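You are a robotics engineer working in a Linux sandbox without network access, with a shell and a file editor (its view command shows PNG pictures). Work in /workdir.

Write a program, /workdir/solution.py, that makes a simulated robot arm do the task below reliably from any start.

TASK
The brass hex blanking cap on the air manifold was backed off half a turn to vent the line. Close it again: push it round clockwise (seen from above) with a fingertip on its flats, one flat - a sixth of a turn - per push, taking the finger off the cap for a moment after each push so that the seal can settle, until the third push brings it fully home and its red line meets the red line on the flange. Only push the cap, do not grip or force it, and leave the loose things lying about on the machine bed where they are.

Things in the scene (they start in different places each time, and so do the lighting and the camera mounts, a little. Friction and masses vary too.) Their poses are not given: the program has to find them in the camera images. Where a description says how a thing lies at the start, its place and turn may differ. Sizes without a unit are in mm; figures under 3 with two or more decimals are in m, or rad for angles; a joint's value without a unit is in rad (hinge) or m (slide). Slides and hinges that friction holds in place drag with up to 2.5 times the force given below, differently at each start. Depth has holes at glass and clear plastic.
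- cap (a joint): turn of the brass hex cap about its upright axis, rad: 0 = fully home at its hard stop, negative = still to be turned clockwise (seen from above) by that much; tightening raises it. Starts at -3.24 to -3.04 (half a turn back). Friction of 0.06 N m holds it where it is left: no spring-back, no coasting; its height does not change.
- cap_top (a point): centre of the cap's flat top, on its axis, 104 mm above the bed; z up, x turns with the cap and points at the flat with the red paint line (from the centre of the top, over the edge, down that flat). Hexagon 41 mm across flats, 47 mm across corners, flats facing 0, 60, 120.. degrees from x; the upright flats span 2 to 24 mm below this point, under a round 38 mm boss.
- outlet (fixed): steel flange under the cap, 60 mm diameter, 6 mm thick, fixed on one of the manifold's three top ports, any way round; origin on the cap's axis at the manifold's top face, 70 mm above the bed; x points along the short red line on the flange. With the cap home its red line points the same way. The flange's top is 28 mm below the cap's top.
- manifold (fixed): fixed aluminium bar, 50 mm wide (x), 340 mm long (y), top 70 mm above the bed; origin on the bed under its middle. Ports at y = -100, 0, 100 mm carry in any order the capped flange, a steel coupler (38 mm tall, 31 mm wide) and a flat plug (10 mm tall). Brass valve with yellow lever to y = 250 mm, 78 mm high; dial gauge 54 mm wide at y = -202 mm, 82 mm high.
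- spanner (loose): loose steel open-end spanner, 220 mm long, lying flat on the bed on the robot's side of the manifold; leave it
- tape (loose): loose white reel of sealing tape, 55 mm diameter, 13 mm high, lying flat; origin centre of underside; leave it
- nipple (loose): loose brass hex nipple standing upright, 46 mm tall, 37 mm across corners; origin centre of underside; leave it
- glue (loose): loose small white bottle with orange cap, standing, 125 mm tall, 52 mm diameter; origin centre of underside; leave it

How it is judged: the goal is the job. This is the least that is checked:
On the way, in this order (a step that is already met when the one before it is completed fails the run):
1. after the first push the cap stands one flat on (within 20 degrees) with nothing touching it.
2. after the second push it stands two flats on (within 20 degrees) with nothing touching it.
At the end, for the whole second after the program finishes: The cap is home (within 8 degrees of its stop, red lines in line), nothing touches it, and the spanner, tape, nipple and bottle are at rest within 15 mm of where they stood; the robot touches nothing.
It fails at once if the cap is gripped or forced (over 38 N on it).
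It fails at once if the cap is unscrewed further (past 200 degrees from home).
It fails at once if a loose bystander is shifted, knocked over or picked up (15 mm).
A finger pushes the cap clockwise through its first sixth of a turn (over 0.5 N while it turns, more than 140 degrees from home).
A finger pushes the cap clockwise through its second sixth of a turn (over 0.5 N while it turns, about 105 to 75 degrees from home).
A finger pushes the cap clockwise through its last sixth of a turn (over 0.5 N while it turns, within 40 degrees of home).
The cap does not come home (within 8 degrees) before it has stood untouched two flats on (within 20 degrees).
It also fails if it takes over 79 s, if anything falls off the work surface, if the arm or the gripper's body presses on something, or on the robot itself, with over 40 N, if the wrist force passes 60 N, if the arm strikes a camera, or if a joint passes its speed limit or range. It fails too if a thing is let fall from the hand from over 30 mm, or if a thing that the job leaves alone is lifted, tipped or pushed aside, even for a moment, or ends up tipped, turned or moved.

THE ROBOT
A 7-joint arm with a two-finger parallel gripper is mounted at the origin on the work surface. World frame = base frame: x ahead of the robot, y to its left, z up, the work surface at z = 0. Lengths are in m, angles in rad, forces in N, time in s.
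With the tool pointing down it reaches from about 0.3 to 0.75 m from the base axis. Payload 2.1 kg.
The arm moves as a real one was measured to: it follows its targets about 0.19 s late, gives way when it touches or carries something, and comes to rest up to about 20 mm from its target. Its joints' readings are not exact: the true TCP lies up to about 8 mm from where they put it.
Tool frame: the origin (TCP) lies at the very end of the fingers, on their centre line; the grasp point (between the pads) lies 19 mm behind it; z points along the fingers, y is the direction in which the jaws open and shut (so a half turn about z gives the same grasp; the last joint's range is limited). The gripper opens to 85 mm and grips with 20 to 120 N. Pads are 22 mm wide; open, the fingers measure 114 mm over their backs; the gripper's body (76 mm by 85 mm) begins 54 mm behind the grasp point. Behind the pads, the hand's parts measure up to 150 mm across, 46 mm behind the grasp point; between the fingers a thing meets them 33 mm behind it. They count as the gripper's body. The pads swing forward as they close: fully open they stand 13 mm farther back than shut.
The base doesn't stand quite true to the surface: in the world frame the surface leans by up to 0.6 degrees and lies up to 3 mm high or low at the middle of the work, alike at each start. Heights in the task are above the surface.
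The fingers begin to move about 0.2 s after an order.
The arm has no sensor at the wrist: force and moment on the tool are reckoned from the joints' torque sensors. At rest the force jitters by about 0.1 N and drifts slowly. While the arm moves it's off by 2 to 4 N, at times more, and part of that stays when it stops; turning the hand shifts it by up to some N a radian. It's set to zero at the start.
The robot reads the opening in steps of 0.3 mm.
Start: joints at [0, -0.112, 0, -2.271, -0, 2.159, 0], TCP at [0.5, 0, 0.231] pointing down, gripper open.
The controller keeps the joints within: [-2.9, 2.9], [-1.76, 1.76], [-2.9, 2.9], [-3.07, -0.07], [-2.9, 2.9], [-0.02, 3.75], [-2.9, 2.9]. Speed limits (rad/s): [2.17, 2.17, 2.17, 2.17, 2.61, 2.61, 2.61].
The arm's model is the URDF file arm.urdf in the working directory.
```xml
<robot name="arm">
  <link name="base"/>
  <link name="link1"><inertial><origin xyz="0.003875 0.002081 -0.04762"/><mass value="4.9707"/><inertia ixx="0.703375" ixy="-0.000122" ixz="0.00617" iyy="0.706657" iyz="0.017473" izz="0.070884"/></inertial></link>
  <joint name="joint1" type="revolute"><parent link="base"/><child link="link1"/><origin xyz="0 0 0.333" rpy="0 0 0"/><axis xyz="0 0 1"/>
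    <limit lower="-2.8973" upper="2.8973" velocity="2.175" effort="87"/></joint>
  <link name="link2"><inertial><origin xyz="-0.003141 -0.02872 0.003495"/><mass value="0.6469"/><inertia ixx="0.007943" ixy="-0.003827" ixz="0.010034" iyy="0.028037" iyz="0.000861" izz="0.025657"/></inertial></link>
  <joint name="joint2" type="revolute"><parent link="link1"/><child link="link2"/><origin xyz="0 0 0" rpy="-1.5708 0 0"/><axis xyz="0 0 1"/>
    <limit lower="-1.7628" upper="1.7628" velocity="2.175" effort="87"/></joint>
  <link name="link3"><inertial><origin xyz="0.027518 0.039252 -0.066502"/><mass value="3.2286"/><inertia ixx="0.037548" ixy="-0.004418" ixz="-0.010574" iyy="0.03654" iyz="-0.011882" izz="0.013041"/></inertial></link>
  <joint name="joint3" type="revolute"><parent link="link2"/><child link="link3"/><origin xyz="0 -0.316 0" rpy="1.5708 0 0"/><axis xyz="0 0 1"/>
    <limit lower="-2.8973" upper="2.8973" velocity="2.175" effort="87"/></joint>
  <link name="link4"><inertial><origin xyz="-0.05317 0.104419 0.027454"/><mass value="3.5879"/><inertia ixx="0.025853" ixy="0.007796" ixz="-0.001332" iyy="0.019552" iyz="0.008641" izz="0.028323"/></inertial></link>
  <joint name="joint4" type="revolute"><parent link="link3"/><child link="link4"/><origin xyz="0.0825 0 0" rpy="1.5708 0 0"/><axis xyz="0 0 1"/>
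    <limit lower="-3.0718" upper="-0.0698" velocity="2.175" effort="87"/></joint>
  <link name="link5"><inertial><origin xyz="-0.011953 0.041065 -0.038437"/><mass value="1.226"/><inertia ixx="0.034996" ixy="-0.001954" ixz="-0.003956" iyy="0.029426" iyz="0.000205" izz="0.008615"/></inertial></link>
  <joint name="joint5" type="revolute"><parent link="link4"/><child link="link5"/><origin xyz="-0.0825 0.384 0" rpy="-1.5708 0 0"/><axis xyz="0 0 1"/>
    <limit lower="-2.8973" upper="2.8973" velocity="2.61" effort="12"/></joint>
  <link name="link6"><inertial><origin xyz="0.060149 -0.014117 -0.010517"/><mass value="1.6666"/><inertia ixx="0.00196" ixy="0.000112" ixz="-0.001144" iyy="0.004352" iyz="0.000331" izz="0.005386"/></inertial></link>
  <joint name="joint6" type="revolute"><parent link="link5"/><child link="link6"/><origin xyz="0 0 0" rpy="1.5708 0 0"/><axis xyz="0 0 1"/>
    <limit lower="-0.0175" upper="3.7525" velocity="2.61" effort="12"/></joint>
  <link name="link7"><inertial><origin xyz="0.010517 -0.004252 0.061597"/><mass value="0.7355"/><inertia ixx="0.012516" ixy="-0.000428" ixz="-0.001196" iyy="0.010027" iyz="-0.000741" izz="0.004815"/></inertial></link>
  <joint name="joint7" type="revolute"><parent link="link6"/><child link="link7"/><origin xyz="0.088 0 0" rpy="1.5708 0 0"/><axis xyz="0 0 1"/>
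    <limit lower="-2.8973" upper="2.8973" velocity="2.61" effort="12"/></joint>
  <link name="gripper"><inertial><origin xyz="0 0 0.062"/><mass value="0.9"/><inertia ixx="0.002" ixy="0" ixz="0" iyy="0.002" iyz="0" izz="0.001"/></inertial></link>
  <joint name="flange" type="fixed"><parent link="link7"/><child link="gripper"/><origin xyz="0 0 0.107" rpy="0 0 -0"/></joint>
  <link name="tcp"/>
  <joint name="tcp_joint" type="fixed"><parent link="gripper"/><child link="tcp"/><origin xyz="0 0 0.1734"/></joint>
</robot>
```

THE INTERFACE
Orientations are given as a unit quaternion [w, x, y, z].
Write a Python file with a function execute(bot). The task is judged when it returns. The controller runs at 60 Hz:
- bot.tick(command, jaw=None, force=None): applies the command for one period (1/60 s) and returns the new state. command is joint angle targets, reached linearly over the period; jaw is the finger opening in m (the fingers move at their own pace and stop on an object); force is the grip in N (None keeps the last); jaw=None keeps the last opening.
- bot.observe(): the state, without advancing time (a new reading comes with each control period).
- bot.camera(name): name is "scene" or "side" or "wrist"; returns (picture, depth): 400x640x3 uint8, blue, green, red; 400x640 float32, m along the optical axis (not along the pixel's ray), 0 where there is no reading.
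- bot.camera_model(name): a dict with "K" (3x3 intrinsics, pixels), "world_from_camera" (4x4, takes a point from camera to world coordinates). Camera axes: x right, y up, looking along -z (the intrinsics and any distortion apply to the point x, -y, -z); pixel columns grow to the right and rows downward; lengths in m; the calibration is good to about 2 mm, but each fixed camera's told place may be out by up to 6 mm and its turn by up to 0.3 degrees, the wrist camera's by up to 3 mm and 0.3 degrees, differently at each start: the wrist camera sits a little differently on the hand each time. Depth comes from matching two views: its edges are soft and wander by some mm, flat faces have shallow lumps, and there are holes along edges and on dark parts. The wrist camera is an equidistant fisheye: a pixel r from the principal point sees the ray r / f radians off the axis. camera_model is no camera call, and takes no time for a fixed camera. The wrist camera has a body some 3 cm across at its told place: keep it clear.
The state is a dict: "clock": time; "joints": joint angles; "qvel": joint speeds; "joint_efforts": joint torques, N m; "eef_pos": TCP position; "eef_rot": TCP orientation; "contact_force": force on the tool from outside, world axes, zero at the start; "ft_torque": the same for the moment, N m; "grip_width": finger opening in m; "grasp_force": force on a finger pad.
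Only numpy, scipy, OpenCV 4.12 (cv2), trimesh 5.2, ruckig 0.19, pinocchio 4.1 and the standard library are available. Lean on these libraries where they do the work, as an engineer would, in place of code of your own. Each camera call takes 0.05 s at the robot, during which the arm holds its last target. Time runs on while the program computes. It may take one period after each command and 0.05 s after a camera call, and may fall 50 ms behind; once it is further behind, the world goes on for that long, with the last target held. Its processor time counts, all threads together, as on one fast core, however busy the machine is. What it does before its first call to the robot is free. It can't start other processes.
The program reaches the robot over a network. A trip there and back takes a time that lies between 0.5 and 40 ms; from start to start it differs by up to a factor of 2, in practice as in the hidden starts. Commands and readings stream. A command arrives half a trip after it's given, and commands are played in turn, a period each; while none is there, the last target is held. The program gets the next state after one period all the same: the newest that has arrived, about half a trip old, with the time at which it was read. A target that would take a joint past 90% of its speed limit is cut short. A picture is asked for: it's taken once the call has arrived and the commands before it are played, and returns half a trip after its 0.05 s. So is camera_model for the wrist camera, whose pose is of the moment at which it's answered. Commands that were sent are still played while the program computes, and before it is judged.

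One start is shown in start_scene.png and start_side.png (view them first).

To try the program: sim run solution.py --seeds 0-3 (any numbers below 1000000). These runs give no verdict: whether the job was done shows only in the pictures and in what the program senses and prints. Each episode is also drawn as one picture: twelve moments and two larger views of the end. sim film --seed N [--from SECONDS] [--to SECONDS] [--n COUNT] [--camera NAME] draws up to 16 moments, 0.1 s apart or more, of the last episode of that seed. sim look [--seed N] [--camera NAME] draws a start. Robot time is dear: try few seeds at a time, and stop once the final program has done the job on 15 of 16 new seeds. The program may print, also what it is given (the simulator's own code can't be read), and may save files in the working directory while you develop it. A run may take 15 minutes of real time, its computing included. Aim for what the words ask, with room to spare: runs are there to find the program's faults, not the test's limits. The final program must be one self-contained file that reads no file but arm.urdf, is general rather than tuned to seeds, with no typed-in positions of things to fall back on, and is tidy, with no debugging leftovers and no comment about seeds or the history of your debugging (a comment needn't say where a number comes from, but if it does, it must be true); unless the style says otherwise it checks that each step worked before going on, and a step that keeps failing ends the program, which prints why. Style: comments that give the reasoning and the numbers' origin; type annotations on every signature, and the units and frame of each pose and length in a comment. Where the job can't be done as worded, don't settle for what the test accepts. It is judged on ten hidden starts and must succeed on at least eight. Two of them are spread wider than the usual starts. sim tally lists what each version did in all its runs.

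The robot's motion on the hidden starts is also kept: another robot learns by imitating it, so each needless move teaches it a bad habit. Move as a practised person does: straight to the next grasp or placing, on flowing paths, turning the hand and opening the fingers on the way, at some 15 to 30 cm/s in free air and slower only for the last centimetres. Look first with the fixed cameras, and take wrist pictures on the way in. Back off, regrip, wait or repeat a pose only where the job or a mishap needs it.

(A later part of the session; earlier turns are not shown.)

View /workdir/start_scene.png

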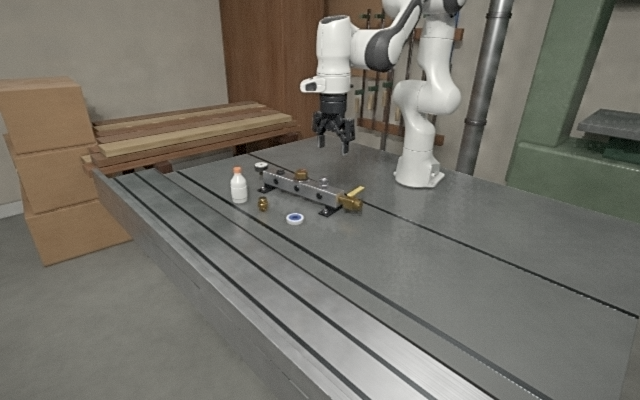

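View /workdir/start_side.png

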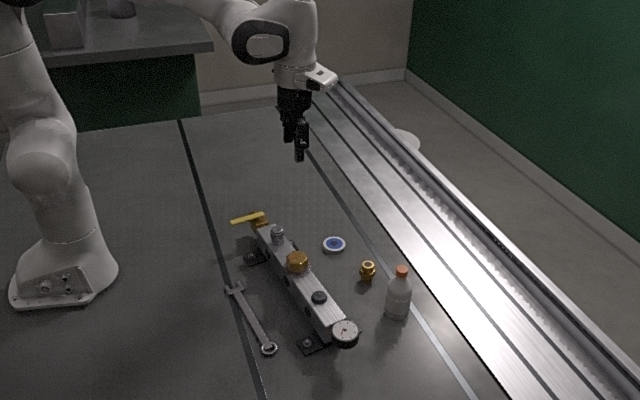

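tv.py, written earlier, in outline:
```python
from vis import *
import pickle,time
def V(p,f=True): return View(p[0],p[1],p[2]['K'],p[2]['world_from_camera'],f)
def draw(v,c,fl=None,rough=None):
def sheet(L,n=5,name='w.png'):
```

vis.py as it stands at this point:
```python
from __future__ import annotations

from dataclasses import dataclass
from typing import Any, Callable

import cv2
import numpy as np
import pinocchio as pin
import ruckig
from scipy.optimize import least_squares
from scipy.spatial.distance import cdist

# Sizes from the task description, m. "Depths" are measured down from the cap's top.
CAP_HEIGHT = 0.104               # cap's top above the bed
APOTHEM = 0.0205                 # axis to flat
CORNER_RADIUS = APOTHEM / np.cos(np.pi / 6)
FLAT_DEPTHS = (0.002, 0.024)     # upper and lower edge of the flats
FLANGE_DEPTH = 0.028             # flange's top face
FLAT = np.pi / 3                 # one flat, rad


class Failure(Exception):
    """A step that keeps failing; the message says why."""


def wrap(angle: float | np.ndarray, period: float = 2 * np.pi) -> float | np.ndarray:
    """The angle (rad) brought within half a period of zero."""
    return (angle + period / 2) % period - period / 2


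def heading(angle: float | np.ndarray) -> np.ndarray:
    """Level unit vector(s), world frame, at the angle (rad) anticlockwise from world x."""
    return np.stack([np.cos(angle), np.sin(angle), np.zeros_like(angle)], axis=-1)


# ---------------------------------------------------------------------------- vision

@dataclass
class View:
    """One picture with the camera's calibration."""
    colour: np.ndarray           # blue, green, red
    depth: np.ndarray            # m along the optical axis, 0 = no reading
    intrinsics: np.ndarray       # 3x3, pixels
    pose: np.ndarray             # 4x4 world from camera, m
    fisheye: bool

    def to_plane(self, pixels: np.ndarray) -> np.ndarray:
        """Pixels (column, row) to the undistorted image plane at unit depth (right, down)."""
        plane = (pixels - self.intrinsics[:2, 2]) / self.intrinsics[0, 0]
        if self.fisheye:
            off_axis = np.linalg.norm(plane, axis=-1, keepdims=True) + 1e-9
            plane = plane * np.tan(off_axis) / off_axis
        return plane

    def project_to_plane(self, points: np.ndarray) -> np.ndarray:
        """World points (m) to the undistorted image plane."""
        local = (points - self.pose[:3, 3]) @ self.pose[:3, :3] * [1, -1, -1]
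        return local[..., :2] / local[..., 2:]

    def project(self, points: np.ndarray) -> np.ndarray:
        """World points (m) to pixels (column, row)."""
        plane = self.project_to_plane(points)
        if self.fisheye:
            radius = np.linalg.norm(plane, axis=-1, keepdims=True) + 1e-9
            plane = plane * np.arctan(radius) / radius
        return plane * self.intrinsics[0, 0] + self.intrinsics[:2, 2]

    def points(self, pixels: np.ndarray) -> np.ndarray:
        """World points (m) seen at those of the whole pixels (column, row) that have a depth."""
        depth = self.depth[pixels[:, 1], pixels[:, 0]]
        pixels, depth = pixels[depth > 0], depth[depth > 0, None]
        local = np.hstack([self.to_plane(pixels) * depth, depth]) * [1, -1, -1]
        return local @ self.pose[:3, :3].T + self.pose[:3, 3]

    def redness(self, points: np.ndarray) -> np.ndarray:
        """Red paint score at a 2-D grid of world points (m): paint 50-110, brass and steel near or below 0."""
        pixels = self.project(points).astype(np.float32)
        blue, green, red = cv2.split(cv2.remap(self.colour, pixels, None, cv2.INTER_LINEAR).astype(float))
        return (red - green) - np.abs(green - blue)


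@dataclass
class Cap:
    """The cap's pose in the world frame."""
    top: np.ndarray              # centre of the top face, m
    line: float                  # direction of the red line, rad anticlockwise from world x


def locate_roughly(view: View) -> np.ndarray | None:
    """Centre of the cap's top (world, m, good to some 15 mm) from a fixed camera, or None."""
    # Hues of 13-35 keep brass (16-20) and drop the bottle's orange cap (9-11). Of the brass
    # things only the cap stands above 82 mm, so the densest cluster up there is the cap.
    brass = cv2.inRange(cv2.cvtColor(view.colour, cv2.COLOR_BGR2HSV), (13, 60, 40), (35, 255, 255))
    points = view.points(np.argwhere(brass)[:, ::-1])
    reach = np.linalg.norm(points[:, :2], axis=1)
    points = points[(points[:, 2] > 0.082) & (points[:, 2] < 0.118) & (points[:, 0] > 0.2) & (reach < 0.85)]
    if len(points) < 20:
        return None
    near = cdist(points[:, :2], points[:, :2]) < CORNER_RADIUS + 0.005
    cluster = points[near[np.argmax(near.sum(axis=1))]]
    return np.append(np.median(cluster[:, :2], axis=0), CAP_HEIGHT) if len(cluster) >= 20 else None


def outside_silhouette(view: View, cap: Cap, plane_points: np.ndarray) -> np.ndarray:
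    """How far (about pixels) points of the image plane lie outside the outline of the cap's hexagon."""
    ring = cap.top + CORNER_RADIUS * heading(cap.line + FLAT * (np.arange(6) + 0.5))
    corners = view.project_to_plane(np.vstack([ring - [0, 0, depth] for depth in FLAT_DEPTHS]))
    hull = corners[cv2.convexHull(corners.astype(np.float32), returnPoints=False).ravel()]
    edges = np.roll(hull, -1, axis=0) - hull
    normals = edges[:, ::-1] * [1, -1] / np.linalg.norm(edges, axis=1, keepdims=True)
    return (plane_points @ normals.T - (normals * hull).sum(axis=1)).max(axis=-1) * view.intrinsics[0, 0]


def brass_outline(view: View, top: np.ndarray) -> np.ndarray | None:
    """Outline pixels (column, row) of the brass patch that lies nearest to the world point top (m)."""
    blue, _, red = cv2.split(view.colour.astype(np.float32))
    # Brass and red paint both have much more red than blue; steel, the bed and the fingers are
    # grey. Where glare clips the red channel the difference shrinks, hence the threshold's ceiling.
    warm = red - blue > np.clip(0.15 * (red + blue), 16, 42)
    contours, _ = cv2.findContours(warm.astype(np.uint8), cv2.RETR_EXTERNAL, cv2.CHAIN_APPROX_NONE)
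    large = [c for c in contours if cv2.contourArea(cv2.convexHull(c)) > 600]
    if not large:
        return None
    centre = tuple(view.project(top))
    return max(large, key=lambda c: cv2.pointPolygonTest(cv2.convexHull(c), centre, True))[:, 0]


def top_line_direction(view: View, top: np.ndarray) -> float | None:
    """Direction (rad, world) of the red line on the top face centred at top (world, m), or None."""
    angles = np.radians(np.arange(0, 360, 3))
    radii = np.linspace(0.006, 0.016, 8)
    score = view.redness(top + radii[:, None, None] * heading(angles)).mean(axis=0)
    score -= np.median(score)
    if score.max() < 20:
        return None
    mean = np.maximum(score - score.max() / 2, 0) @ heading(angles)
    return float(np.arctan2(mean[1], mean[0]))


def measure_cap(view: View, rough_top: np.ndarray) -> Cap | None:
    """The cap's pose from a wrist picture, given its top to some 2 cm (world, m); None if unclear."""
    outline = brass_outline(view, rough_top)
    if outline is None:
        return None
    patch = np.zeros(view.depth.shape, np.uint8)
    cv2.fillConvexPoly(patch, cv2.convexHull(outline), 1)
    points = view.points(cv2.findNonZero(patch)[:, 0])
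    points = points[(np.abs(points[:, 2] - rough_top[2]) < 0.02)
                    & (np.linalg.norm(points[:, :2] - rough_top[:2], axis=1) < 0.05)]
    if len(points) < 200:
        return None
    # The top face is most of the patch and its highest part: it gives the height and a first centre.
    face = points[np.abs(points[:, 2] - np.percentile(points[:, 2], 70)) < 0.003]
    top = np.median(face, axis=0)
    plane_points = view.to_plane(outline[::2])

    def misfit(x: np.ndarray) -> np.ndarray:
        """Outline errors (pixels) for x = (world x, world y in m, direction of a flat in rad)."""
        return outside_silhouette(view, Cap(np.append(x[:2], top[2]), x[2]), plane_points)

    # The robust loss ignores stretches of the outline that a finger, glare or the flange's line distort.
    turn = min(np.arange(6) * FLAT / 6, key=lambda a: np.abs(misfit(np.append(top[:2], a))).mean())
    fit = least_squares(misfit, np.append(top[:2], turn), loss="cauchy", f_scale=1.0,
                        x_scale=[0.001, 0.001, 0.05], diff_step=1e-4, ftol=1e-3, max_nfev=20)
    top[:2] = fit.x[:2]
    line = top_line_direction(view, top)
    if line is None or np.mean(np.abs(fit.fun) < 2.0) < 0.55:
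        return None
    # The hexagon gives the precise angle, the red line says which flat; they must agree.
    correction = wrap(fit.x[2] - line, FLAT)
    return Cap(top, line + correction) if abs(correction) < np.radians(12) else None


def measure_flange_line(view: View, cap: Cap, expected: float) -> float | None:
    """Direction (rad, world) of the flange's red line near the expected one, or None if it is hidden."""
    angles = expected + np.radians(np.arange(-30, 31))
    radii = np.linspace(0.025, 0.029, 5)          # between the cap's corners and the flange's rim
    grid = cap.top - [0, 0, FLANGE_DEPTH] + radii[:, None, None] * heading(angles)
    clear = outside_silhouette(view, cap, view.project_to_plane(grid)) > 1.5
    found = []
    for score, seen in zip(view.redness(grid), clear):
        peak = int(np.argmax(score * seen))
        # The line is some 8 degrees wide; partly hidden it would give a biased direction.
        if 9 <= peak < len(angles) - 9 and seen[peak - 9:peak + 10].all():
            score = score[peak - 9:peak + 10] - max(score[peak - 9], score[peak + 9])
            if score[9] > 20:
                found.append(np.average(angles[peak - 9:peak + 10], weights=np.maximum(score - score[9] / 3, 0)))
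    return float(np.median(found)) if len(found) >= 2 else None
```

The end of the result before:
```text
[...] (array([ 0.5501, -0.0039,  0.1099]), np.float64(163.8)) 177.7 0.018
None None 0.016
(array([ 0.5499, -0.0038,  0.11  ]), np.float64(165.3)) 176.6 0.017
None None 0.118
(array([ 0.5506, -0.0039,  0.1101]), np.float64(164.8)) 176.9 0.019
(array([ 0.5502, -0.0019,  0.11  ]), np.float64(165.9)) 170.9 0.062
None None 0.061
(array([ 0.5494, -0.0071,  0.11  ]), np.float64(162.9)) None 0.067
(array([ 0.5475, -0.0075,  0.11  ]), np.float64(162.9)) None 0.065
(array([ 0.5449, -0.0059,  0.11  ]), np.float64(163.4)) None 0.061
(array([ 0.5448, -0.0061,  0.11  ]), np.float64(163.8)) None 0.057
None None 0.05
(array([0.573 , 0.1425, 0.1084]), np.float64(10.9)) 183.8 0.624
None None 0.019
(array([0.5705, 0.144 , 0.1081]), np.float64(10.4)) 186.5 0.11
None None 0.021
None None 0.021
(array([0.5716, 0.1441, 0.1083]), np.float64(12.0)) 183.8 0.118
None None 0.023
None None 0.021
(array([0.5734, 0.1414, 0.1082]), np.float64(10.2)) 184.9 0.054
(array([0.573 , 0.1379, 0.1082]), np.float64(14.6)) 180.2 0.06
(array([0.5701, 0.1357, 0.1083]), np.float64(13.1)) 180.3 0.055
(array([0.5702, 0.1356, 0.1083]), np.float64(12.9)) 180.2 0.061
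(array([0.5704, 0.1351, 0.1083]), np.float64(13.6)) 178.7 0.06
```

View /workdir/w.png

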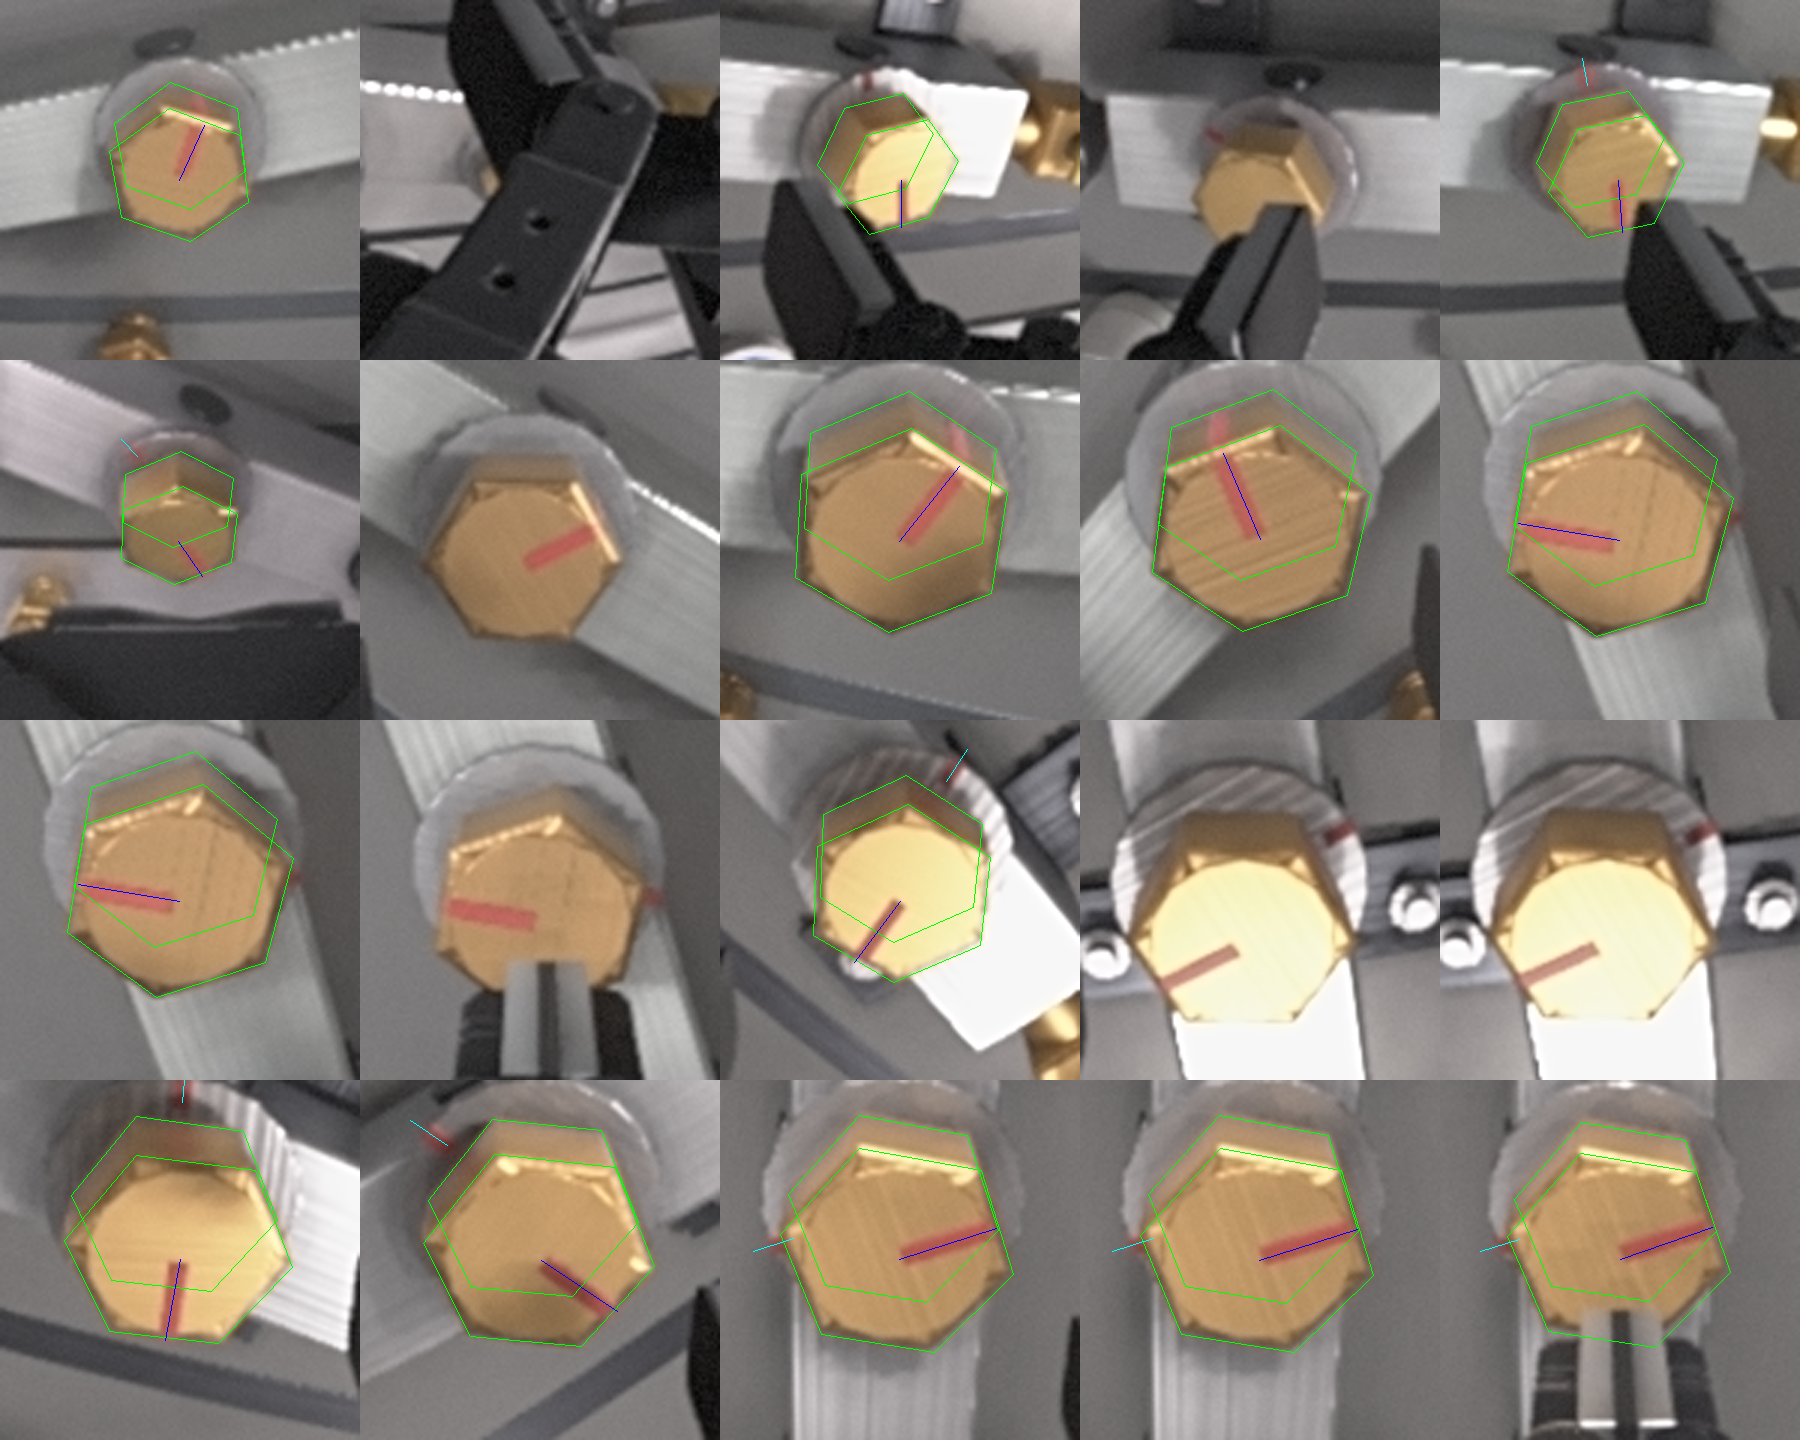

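```bash
cd /workdir; cat > tv2.py <<'E'
from tv import *
cv2.setNumThreads(1)
L=[]
for f,r in ((6,[.5501,-.0039,.110,np.radians(164)]),(7,[.572,.142,.108,np.radians(12)])):
  for k,p in enumerate(pickle.load(open(f'data/p1_{f}.pkl','rb'))[1]):
    if k not in (0,1,4,8,9):continue
    v=V(p);o=brass_outline(v,np.array(r[:3]));pp=v.to_plane(o)
    fit=least_squares(lambda x:outside_silhouette(v,Cap(x[:3],x[3]),pp),r,loss='cauchy',x_scale=[.001,.001,.001,.05])
    c=Cap(fit.x[:3],fit.x[3]);print(fit.x[:3],np.degrees(fit.x[3]),np.mean(abs(fit.fun)<1))
    pts=v.points(np.argwhere(v.depth>0)[:,::-1]);rr=np.linalg.norm(pts[:,:2]-c.top[:2],axis=1)
    print('   top',np.median(pts[rr<.012,2]),'bed',np.median(pts[(rr>.06)&(rr<.15)&(pts[:,2]<.02),2]),'bar',np.median(pts[(rr>.04)&(rr<.07)&(pts[:,2]>.06)&(pts[:,2]<.085),2]))
    v.colour=v.colour.copy();v.colour[o[:,1],o[:,0]]=(255,0,255);L.append(draw(v,c))
sheet(L)
E
OMP_NUM_THREADS=1 python tv2.py
```

View /workdir/w.png

```text
[ 0.5561 -0.0002  0.0958] 164.36678199749676 0.884393063583815
   top 0.11056612700185459 bed 0.007164728523826908 bar 0.07630869325012309
[0.5527 0.0029 0.0982] 163.28430448343008 0.631578947368421
   top 0.11011324814464268 bed 0.006902594439142928 bar 0.07610390887850893
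[0.5528 0.0026 0.099 ] 163.56487132127293 0.6255506607929515
   top 0.11023711732852487 bed 0.007024475137066777 bar 0.07626484011689909
[ 0.5557 -0.0047  0.1001] 163.39450722946978 0.8106796116504854
   top 0.1102424508010969 bed 0.006759305453840347 bar 0.07607051104086594
[ 0.5517 -0.0111  0.1015] 162.2011856910475 0.7586206896551724
   top 0.11028144444907298 bed 0.006748223756533361 bar 0.0760297499904754
[0.575  0.1444 0.1018] 11.914014613067673 0.9044943820224719
   top 0.10862426628083545 bed 0.004857385307399209 bar 0.07435267231843584
[0.5721 0.1477 0.0985] 11.920963366364406 0.47058823529411764
   top 0.10847024938957524 bed 0.004856590531261584 bar 0.07427526207866028
[0.5725 0.1473 0.0997] 11.428046893496647 0.503968253968254
   top 0.1085215399703941 bed 0.004921887182174067 bar 0.07441075072401673
[0.5757 0.1422 0.104 ] 13.039031865244318 0.6844262295081968
   top 0.10851661244936579 bed 0.0044905901759159095 bar 0.07416778872917633
[0.5745 0.137  0.1049] 14.522028697145918 0.7637130801687764
   top 0.10859353669403621 bed 0.004478755700936032 bar 0.07425206749762363
```

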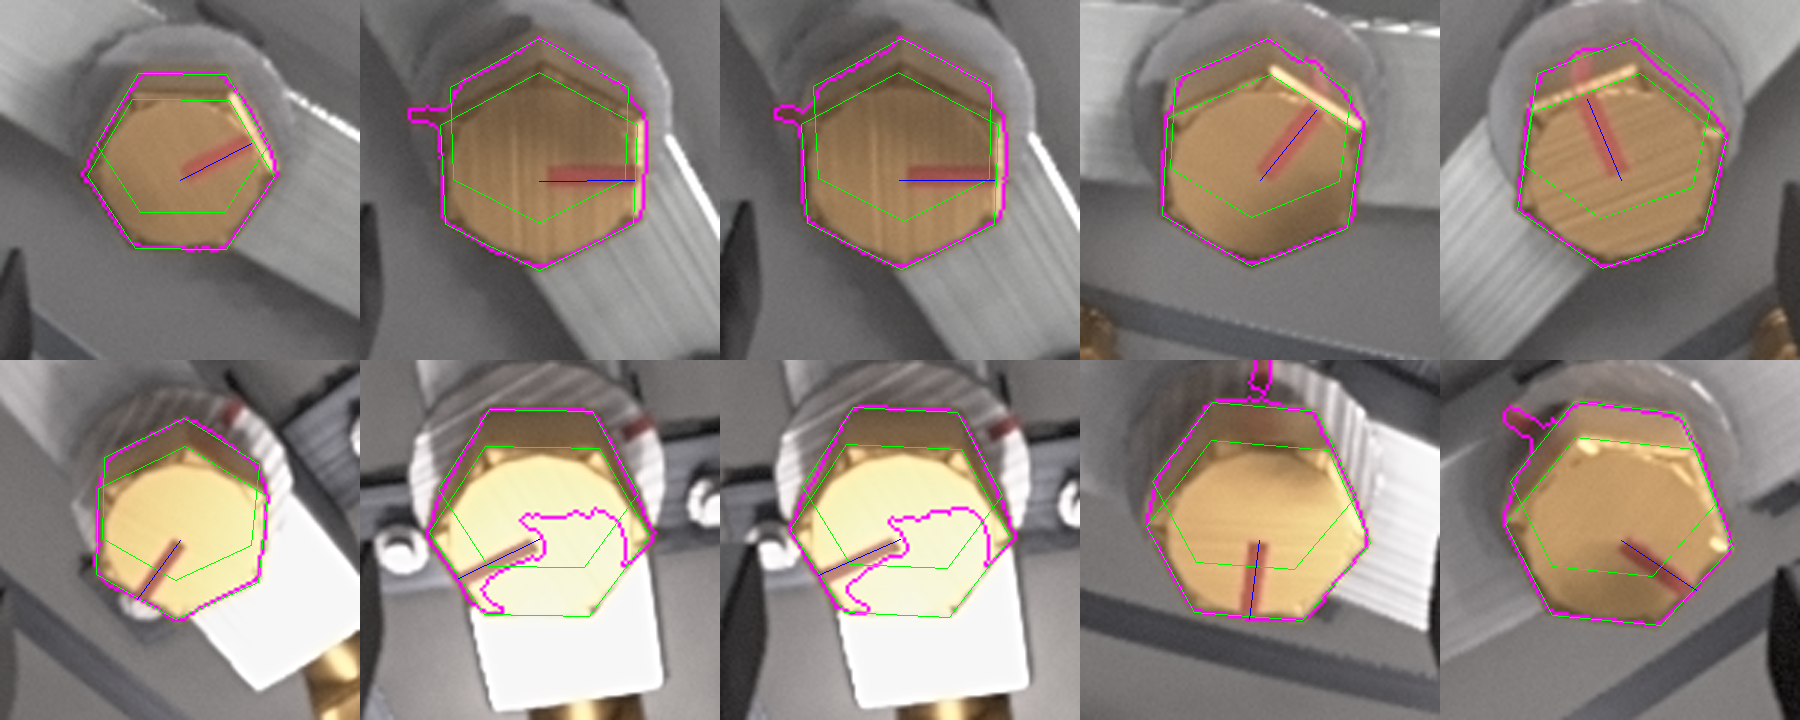

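```bash
cd /workdir; python - <<'E'
s=open('vis.py').read()
a=s.index('def brass_outline');b=s.index('def top_line_direction')
s=s[:a]+'''def brass_outline(view: View, top: np.ndarray) -> np.ndarray | None:
    """Outline pixels (column, row) of the brass patch that lies nearest to the world point top (m)."""
    centre = view.project(top)
    left, upper = np.clip(centre.astype(int) - 100, 0, np.array(view.depth.shape[::-1]) - 200).tolist()
    blue, _, red = cv2.split(view.colour[upper:upper + 200, left:left + 200].astype(np.float32))
    # Most of the window is grey, which gives the tint of the light. Against that, brass and red
    # paint have much more red than blue. Glare clips the red channel, hence the threshold's ceiling.
    lit = (blue > 40) & (red < 240)
    tint = np.median(red[lit] / blue[lit]) if lit.any() else 1.0
    warm = red - np.minimum(tint * blue, 255) > np.clip(0.1 * (red + blue), 12, 24)
    contours, _ = cv2.findContours(warm.astype(np.uint8), cv2.RETR_EXTERNAL, cv2.CHAIN_APPROX_NONE,
                                   offset=(left, upper))
    large = [c for c in contours if cv2.contourArea(cv2.convexHull(c)) > 600]
    if not large:
        return None
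    return max(large, key=lambda c: cv2.pointPolygonTest(cv2.convexHull(c), tuple(centre), True))[:, 0]


'''+s[b:]
a=s.index('    plane_points = view.to_plane(outline');b=s.index('    line = top_line_direction(view, top)\n    if')
s=s[:a]+'''    plane_points = view.to_plane(outline[::2])

    def misfit(x: np.ndarray) -> np.ndarray:
        """Outline errors (pixels); x = shift of the centre (world x, y, mm), direction of a flat (rad)
        and the margin (pixels) by which bevels and blur shrink or swell the patch all round."""
        trial = Cap(top + [x[0] / 1000, x[1] / 1000, 0], x[2])
        return outside_silhouette(view, trial, plane_points) - x[3]

    # The robust loss ignores stretches of the outline that a finger, glare or the flange's line distort.
    starts = [np.array([0, 0, turn, 0]) for turn in np.arange(6) * FLAT / 6]
    fit = least_squares(misfit, min(starts, key=lambda x: np.abs(misfit(x)).mean()), loss="cauchy",
                        x_scale=[1, 1, 0.05, 1], ftol=1e-3, max_nfev=20)
    top = top + [fit.x[0] / 1000, fit.x[1] / 1000, 0]
'''+s[b:]
s=s.replace("    correction = wrap(fit.x[2] - line, FLAT)\n","    correction = wrap(fit.x[2] - line, FLAT)\n    print('   ',fit.x.round(2),fit.nfev,np.mean(np.abs(fit.fun) < 1.5).round(2),np.degrees(correction).round(1))#DBG\n")
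s=s.replace("import least_squares\n","import least_squares\n",1).replace("# Sizes from","cv2.setNumThreads(1)\n\n# Sizes from")
open('vis.py','w').write(s)
E
OMP_NUM_THREADS=1 python tv.py
```

View /workdir/w.png

```text
[array([ 0.5388, -0.0089,  0.104 ]), array([0.5493, 0.0007, 0.104 ])]
    [ 3.95 -0.49  0.77 -0.61] 7 0.97 -0.5
(array([ 0.551 , -0.0073,  0.1111]), np.float64(163.8)) None 0.017
[array([0.6742, 0.1389, 0.104 ]), array([0.6872, 0.1564, 0.104 ])]
None None 0.001
[array([0.5627, 0.127 , 0.104 ]), array([0.5657, 0.1482, 0.104 ])]
    [4.63 1.98 0.19 0.09] 9 0.95 -4.7
(array([0.573 , 0.1388, 0.1085]), np.float64(10.9)) None 0.017
[array([ 0.5554, -0.1063,  0.104 ]), array([ 0.5644, -0.0975,  0.104 ])]
None None 0.032
[array([0.5408, 0.0756, 0.104 ]), array([0.5624, 0.086 , 0.104 ])]
    [3.08 2.57 0.72 0.16] 10 0.62 23.8
None None 0.018
[array([ 0.6237, -0.0116,  0.104 ]), array([0.6426, 0.0121, 0.104 ])]
    [ 3.34 -0.15  0.54 -0.04] 8 0.85 -0.4
(array([0.6425, 0.0037, 0.1078]), np.float64(30.8)) 187.5 0.014
    [ 2.5   2.28  0.78 -0.95] 9 0.99 -1.9
(array([ 0.5512, -0.0047,  0.1103]), np.float64(164.5)) None 0.019
    [ 1.19  3.46  0.76 -0.9 ] 8 0.76 -3.0
(array([ 0.5506, -0.0029,  0.1099]), np.float64(163.7)) 175.3 0.015
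    [ 0.9   3.56  0.76 -1.22] 8 0.72 -3.3
(array([ 0.5507, -0.0032,  0.1099]), np.float64(163.7)) 175.3 0.016
    [ 1.83  3.2   0.79 -0.99] 8 0.84 -1.1
(array([ 0.5502, -0.0026,  0.11  ]), np.float64(165.2)) 174.2 0.015
    [ 1.44  3.2   0.78 -0.97] 9 0.78 -1.7
(array([ 0.5506, -0.0028,  0.11  ]), np.float64(164.5)) 174.7 0.016
    [ 1.24  3.38  0.76 -1.22] 9 0.82 -5.2
(array([ 0.5508, -0.0022,  0.1101]), np.float64(163.6)) 174.6 0.016
    [ 1.38  3.66  0.76 -0.74] 7 0.83 -2.3
(array([ 0.5501, -0.0033,  0.11  ]), np.float64(163.3)) 176.2 0.015
    [ 1.3   3.43  0.77 -0.92] 8 0.78 -2.4
(array([ 0.5505, -0.0029,  0.11  ]), np.float64(164.0)) 175.3 0.015
    [ 3.28  1.08  0.76 -0.92] 6 0.97 -0.0
(array([ 0.5504, -0.0065,  0.11  ]), np.float64(163.5)) None 0.013
    [ 2.71 -1.86  0.77 -0.86] 7 0.96 2.4
(array([ 0.548 , -0.0087,  0.11  ]), np.float64(164.0)) None 0.015
    [-0.52 -3.37  0.72 -1.23] 8 0.86 0.9
(array([ 0.5443, -0.0074,  0.11  ]), np.float64(161.3)) None 0.015
    [-0.48 -3.45  0.72 -1.2 ] 8 0.91 1.2
(array([ 0.5442, -0.0075,  0.11  ]), np.float64(161.2)) None 0.016
    [-1.66 -5.52  0.7  -0.84] 9 0.66 0.9
(array([ 0.5442, -0.0078,  0.11  ]), np.float64(160.0)) None 0.018
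    [ 1.87  1.41  0.21 -0.09] 7 0.88 -0.9
(array([0.5727, 0.1423, 0.1084]), np.float64(12.3)) 182.2 0.015
    [ 0.63  2.75  0.2  -1.16] 7 0.72 -2.4
(array([0.5709, 0.1429, 0.1082]), np.float64(11.7)) 182.5 0.015
    [ 0.1   2.96  0.22 -1.04] 6 0.86 -1.2
(array([0.5707, 0.1428, 0.1081]), np.float64(12.4)) 182.1 0.013
    [ 1.43  3.31  1.25 -1.37] 11 0.64 -2.1
(array([0.5708, 0.1433, 0.1083]), np.float64(11.7)) 182.9 0.019
    [ 0.89  2.49  0.2  -1.19] 7 0.75 -2.6
(array([0.571 , 0.1431, 0.1083]), np.float64(11.4)) 182.9 0.016
    [ 0.62  2.52  0.22 -0.8 ] 7 0.87 -1.3
(array([0.571 , 0.1432, 0.1083]), np.float64(12.4)) 182.0 0.015
None None 0.016
    [ 0.68  2.51  0.22 -1.19] 7 0.74 -2.0
(array([0.5707, 0.1429, 0.1082]), np.float64(12.4)) 182.0 0.017
    [2.81 1.39 0.22 0.14] 4 0.8 0.1
(array([0.5733, 0.1411, 0.1082]), np.float64(12.3)) 182.4 0.012
    [ 2.29 -1.05  0.23  0.25] 7 0.86 3.1
(array([0.5728, 0.1381, 0.1082]), np.float64(13.2)) 182.3 0.014
    [ 0.36 -2.81  0.21  0.11] 7 0.95 0.1
(array([0.5701, 0.1363, 0.1083]), np.float64(11.9)) 182.5 0.015
    [ 0.28 -2.81  0.22  0.08] 7 0.94 0.7
(array([0.5701, 0.1363, 0.1083]), np.float64(12.6)) 181.8 0.021
    [ 0.51 -3.52  0.21 -0.11] 9 0.8 0.6
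(array([0.5702, 0.1364, 0.1083]), np.float64(11.9)) 183.0 0.026
```

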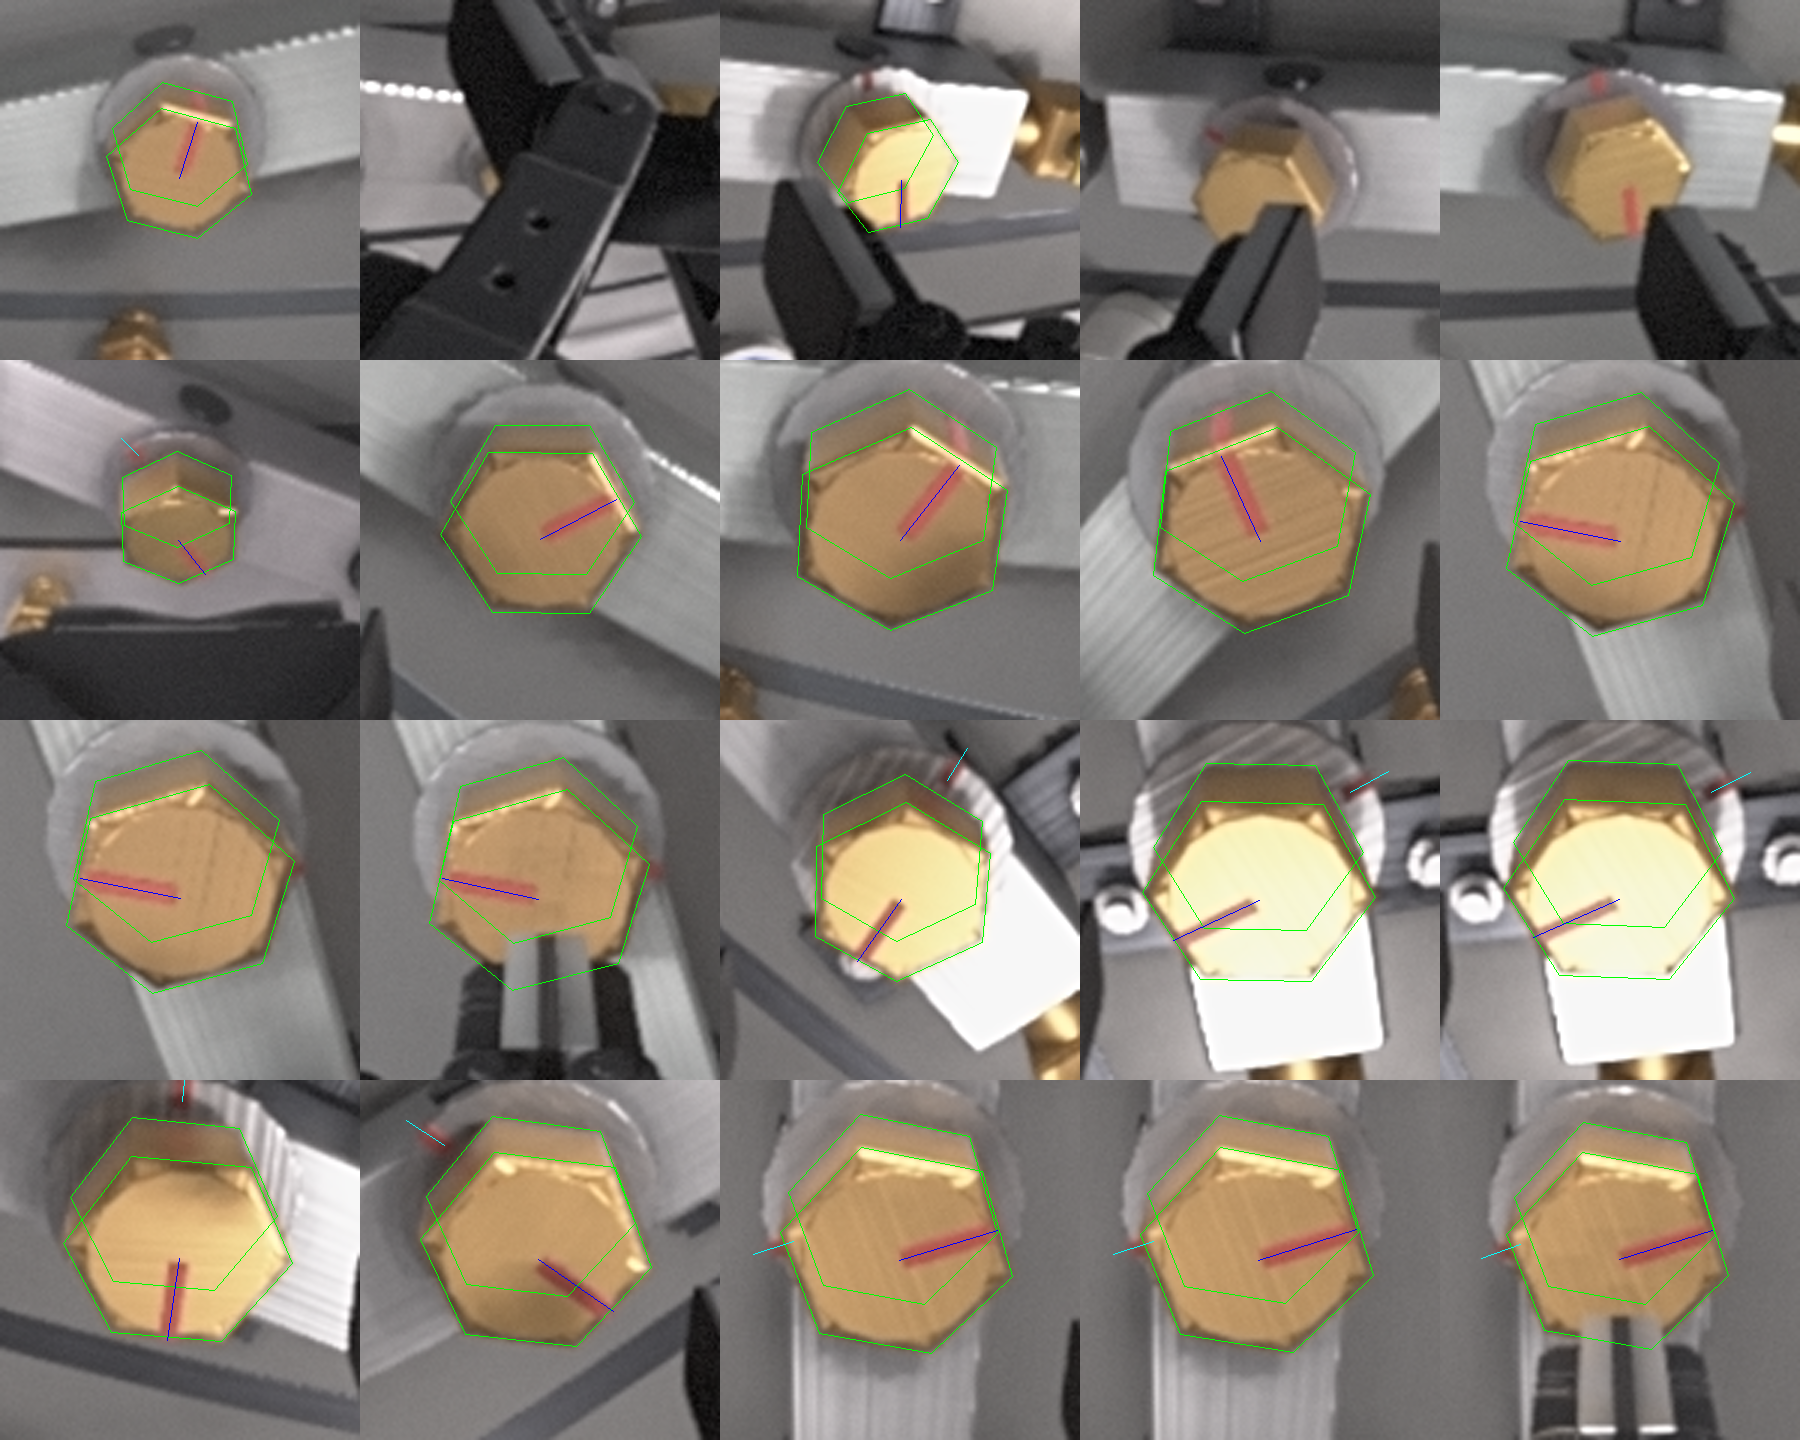

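```bash
cd /workdir; cat > probe2_body.py <<'E'
def execute(bot):
    def shot(n):
        im,de=bot.camera(n);m=bot.camera_model(n);return View(im,de,m['K'],m['world_from_camera'],n=='wrist')
    c=np.mean([locate_roughly(shot(n)) for n in('side','scene')],0)
    log=[];pics=[]
    st={'q':np.array([0,-0.112,0,-2.271,0,2.159,0.]),'x':np.array([.5,0,.231,0.]),'I':np.zeros(7),'F':np.zeros(3),'ki':2.,'s':bot.observe(),'ph':0}
    def tick(qn):
        v=(qn-st['q'])*60;st['q']=qn;e=qn-st['s']['joints'];st['I']+=st['ki']*e/60
        J=jac(qn);K=np.diag([40,30,50,25,35,25,10.])+J.T@np.diag([200,200,200,7,7,7])@J
        cmd=qn+.15*v+st['I']+np.linalg.solve(K,J[:3].T@st['F'])
        s=st['s']=bot.tick(cmd,.07,120);log.append((cmd,st['x'].copy(),s,st['F'].copy(),st['ph']));return s
    def path(fn,T,hold=0.):
        n=int(T*60);st['ph']+=1
        for i in range(1,n+1):
            u=i/n;u=u**3*(10-15*u+6*u*u);st['x'],st['F']=fn(u);tick(ik(st['x'][:3],st['x'][3],st['q']))
        for i in range(int(hold*60)):tick(st['q'])
    def move(x,T,hold=0.,F=np.zeros(3)):
        x0=st['x'].copy();F0=st['F'].copy();path(lambda u:(x0+(np.array(x)-x0)*u,F0+(F-F0)*u),T,hold)
    def pic(c):
        v=shot('wrist');pics.append((v.colour,v.depth,{'K':v.intrinsics,'world_from_camera':v.pose},bot.observe()));cap=measure_cap(v,c);print(cap and (cap.top,np.degrees(cap.line)));return cap
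    move([c[0],c[1],.14,1.2],1.5,.8);cap=pic(c)
    yaw=1.2+wrap(cap.line-np.pi/2-1.2,FLAT)
    def at(yaw,gap,lead=.002):
        n=heading(yaw+np.pi/2);t=heading(yaw)
        return np.r_[cap.top+n*(APOTHEM+gap-.035)+t*lead+[0,0,-.016-.008],yaw]
    move(at(yaw,.010)+[0,0,.04,0],.6,.3);move(at(yaw,.008),.8,1.);cap=pic(cap.top)
    for k in range(3):
        yaw=st['x'][3]+wrap(cap.line-np.pi/2-st['x'][3],FLAT)
        st['ki']=0
        N=8
        move(at(yaw,0),1.5,.5,-N*heading(yaw+np.pi/2))
        path(lambda u:(at(yaw-u*FLAT,0),-N*heading(yaw-u*FLAT+np.pi/2)+k*1.*heading(yaw-u*FLAT)),1.5,.5)
        move(at(yaw-FLAT,.008),.6,0);st['ki']=2;move(st['x'],.6);cap=pic(cap.top) or cap
    move(st['x']+[0,0,.05,0],.6)
    pickle.dump((log,pics),open(f'data/p2_{int(c[0]*1000)}.pkl','wb'))
E
cat vis.py lib.py probe2_body.py > probe2.py; sim run probe2.py --seeds 1; ls data
```

```text
seed 1: ran (23.0 s, 0.07 s of it while the program computed)
  peaks (forces smoothed over 0.04 s; joint_speed as a share of its limit): {'wrist_N': 14.56, 'joint_speed': 0.67}
  printed:
        [ 1.52  3.47  0.77 -1.  ] 8 0.74 -2.3
    (array([ 0.54957622, -0.00332924,  0.10992039]), np.float64(164.29148690308656))
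        [ 1.13  3.96  0.76 -1.45] 8 0.74 -2.2
    (array([ 0.54997208, -0.00319908,  0.11048807]), np.float64(163.5298856739172))
        [ 3.75  1.49  0.2  -1.23] 9 0.99 -0.8
    (array([ 0.55032256, -0.00628432,  0.10966305]), np.float64(131.23496080549472))
        [ 4.22 -1.02  0.19 -0.87] 10 0.97 -3.5
    (array([ 0.54883795, -0.0080377 ,  0.10911651]), np.float64(70.81316364434831))
        [ 1.24 -4.12  0.25 -1.02] 6 0.87 -2.4
    (array([ 0.54564004, -0.00791922,  0.10948535]), np.float64(14.357065227721154))
seed 1 drawn, picture: /workdir/pics/film_9_1.png
1 run
p1_6.pkl
p1_7.pkl
p2_543.pkl
start0.pkl
start1.pkl
start2.pkl
start3.pkl
start4.pkl
start5.pkl
```

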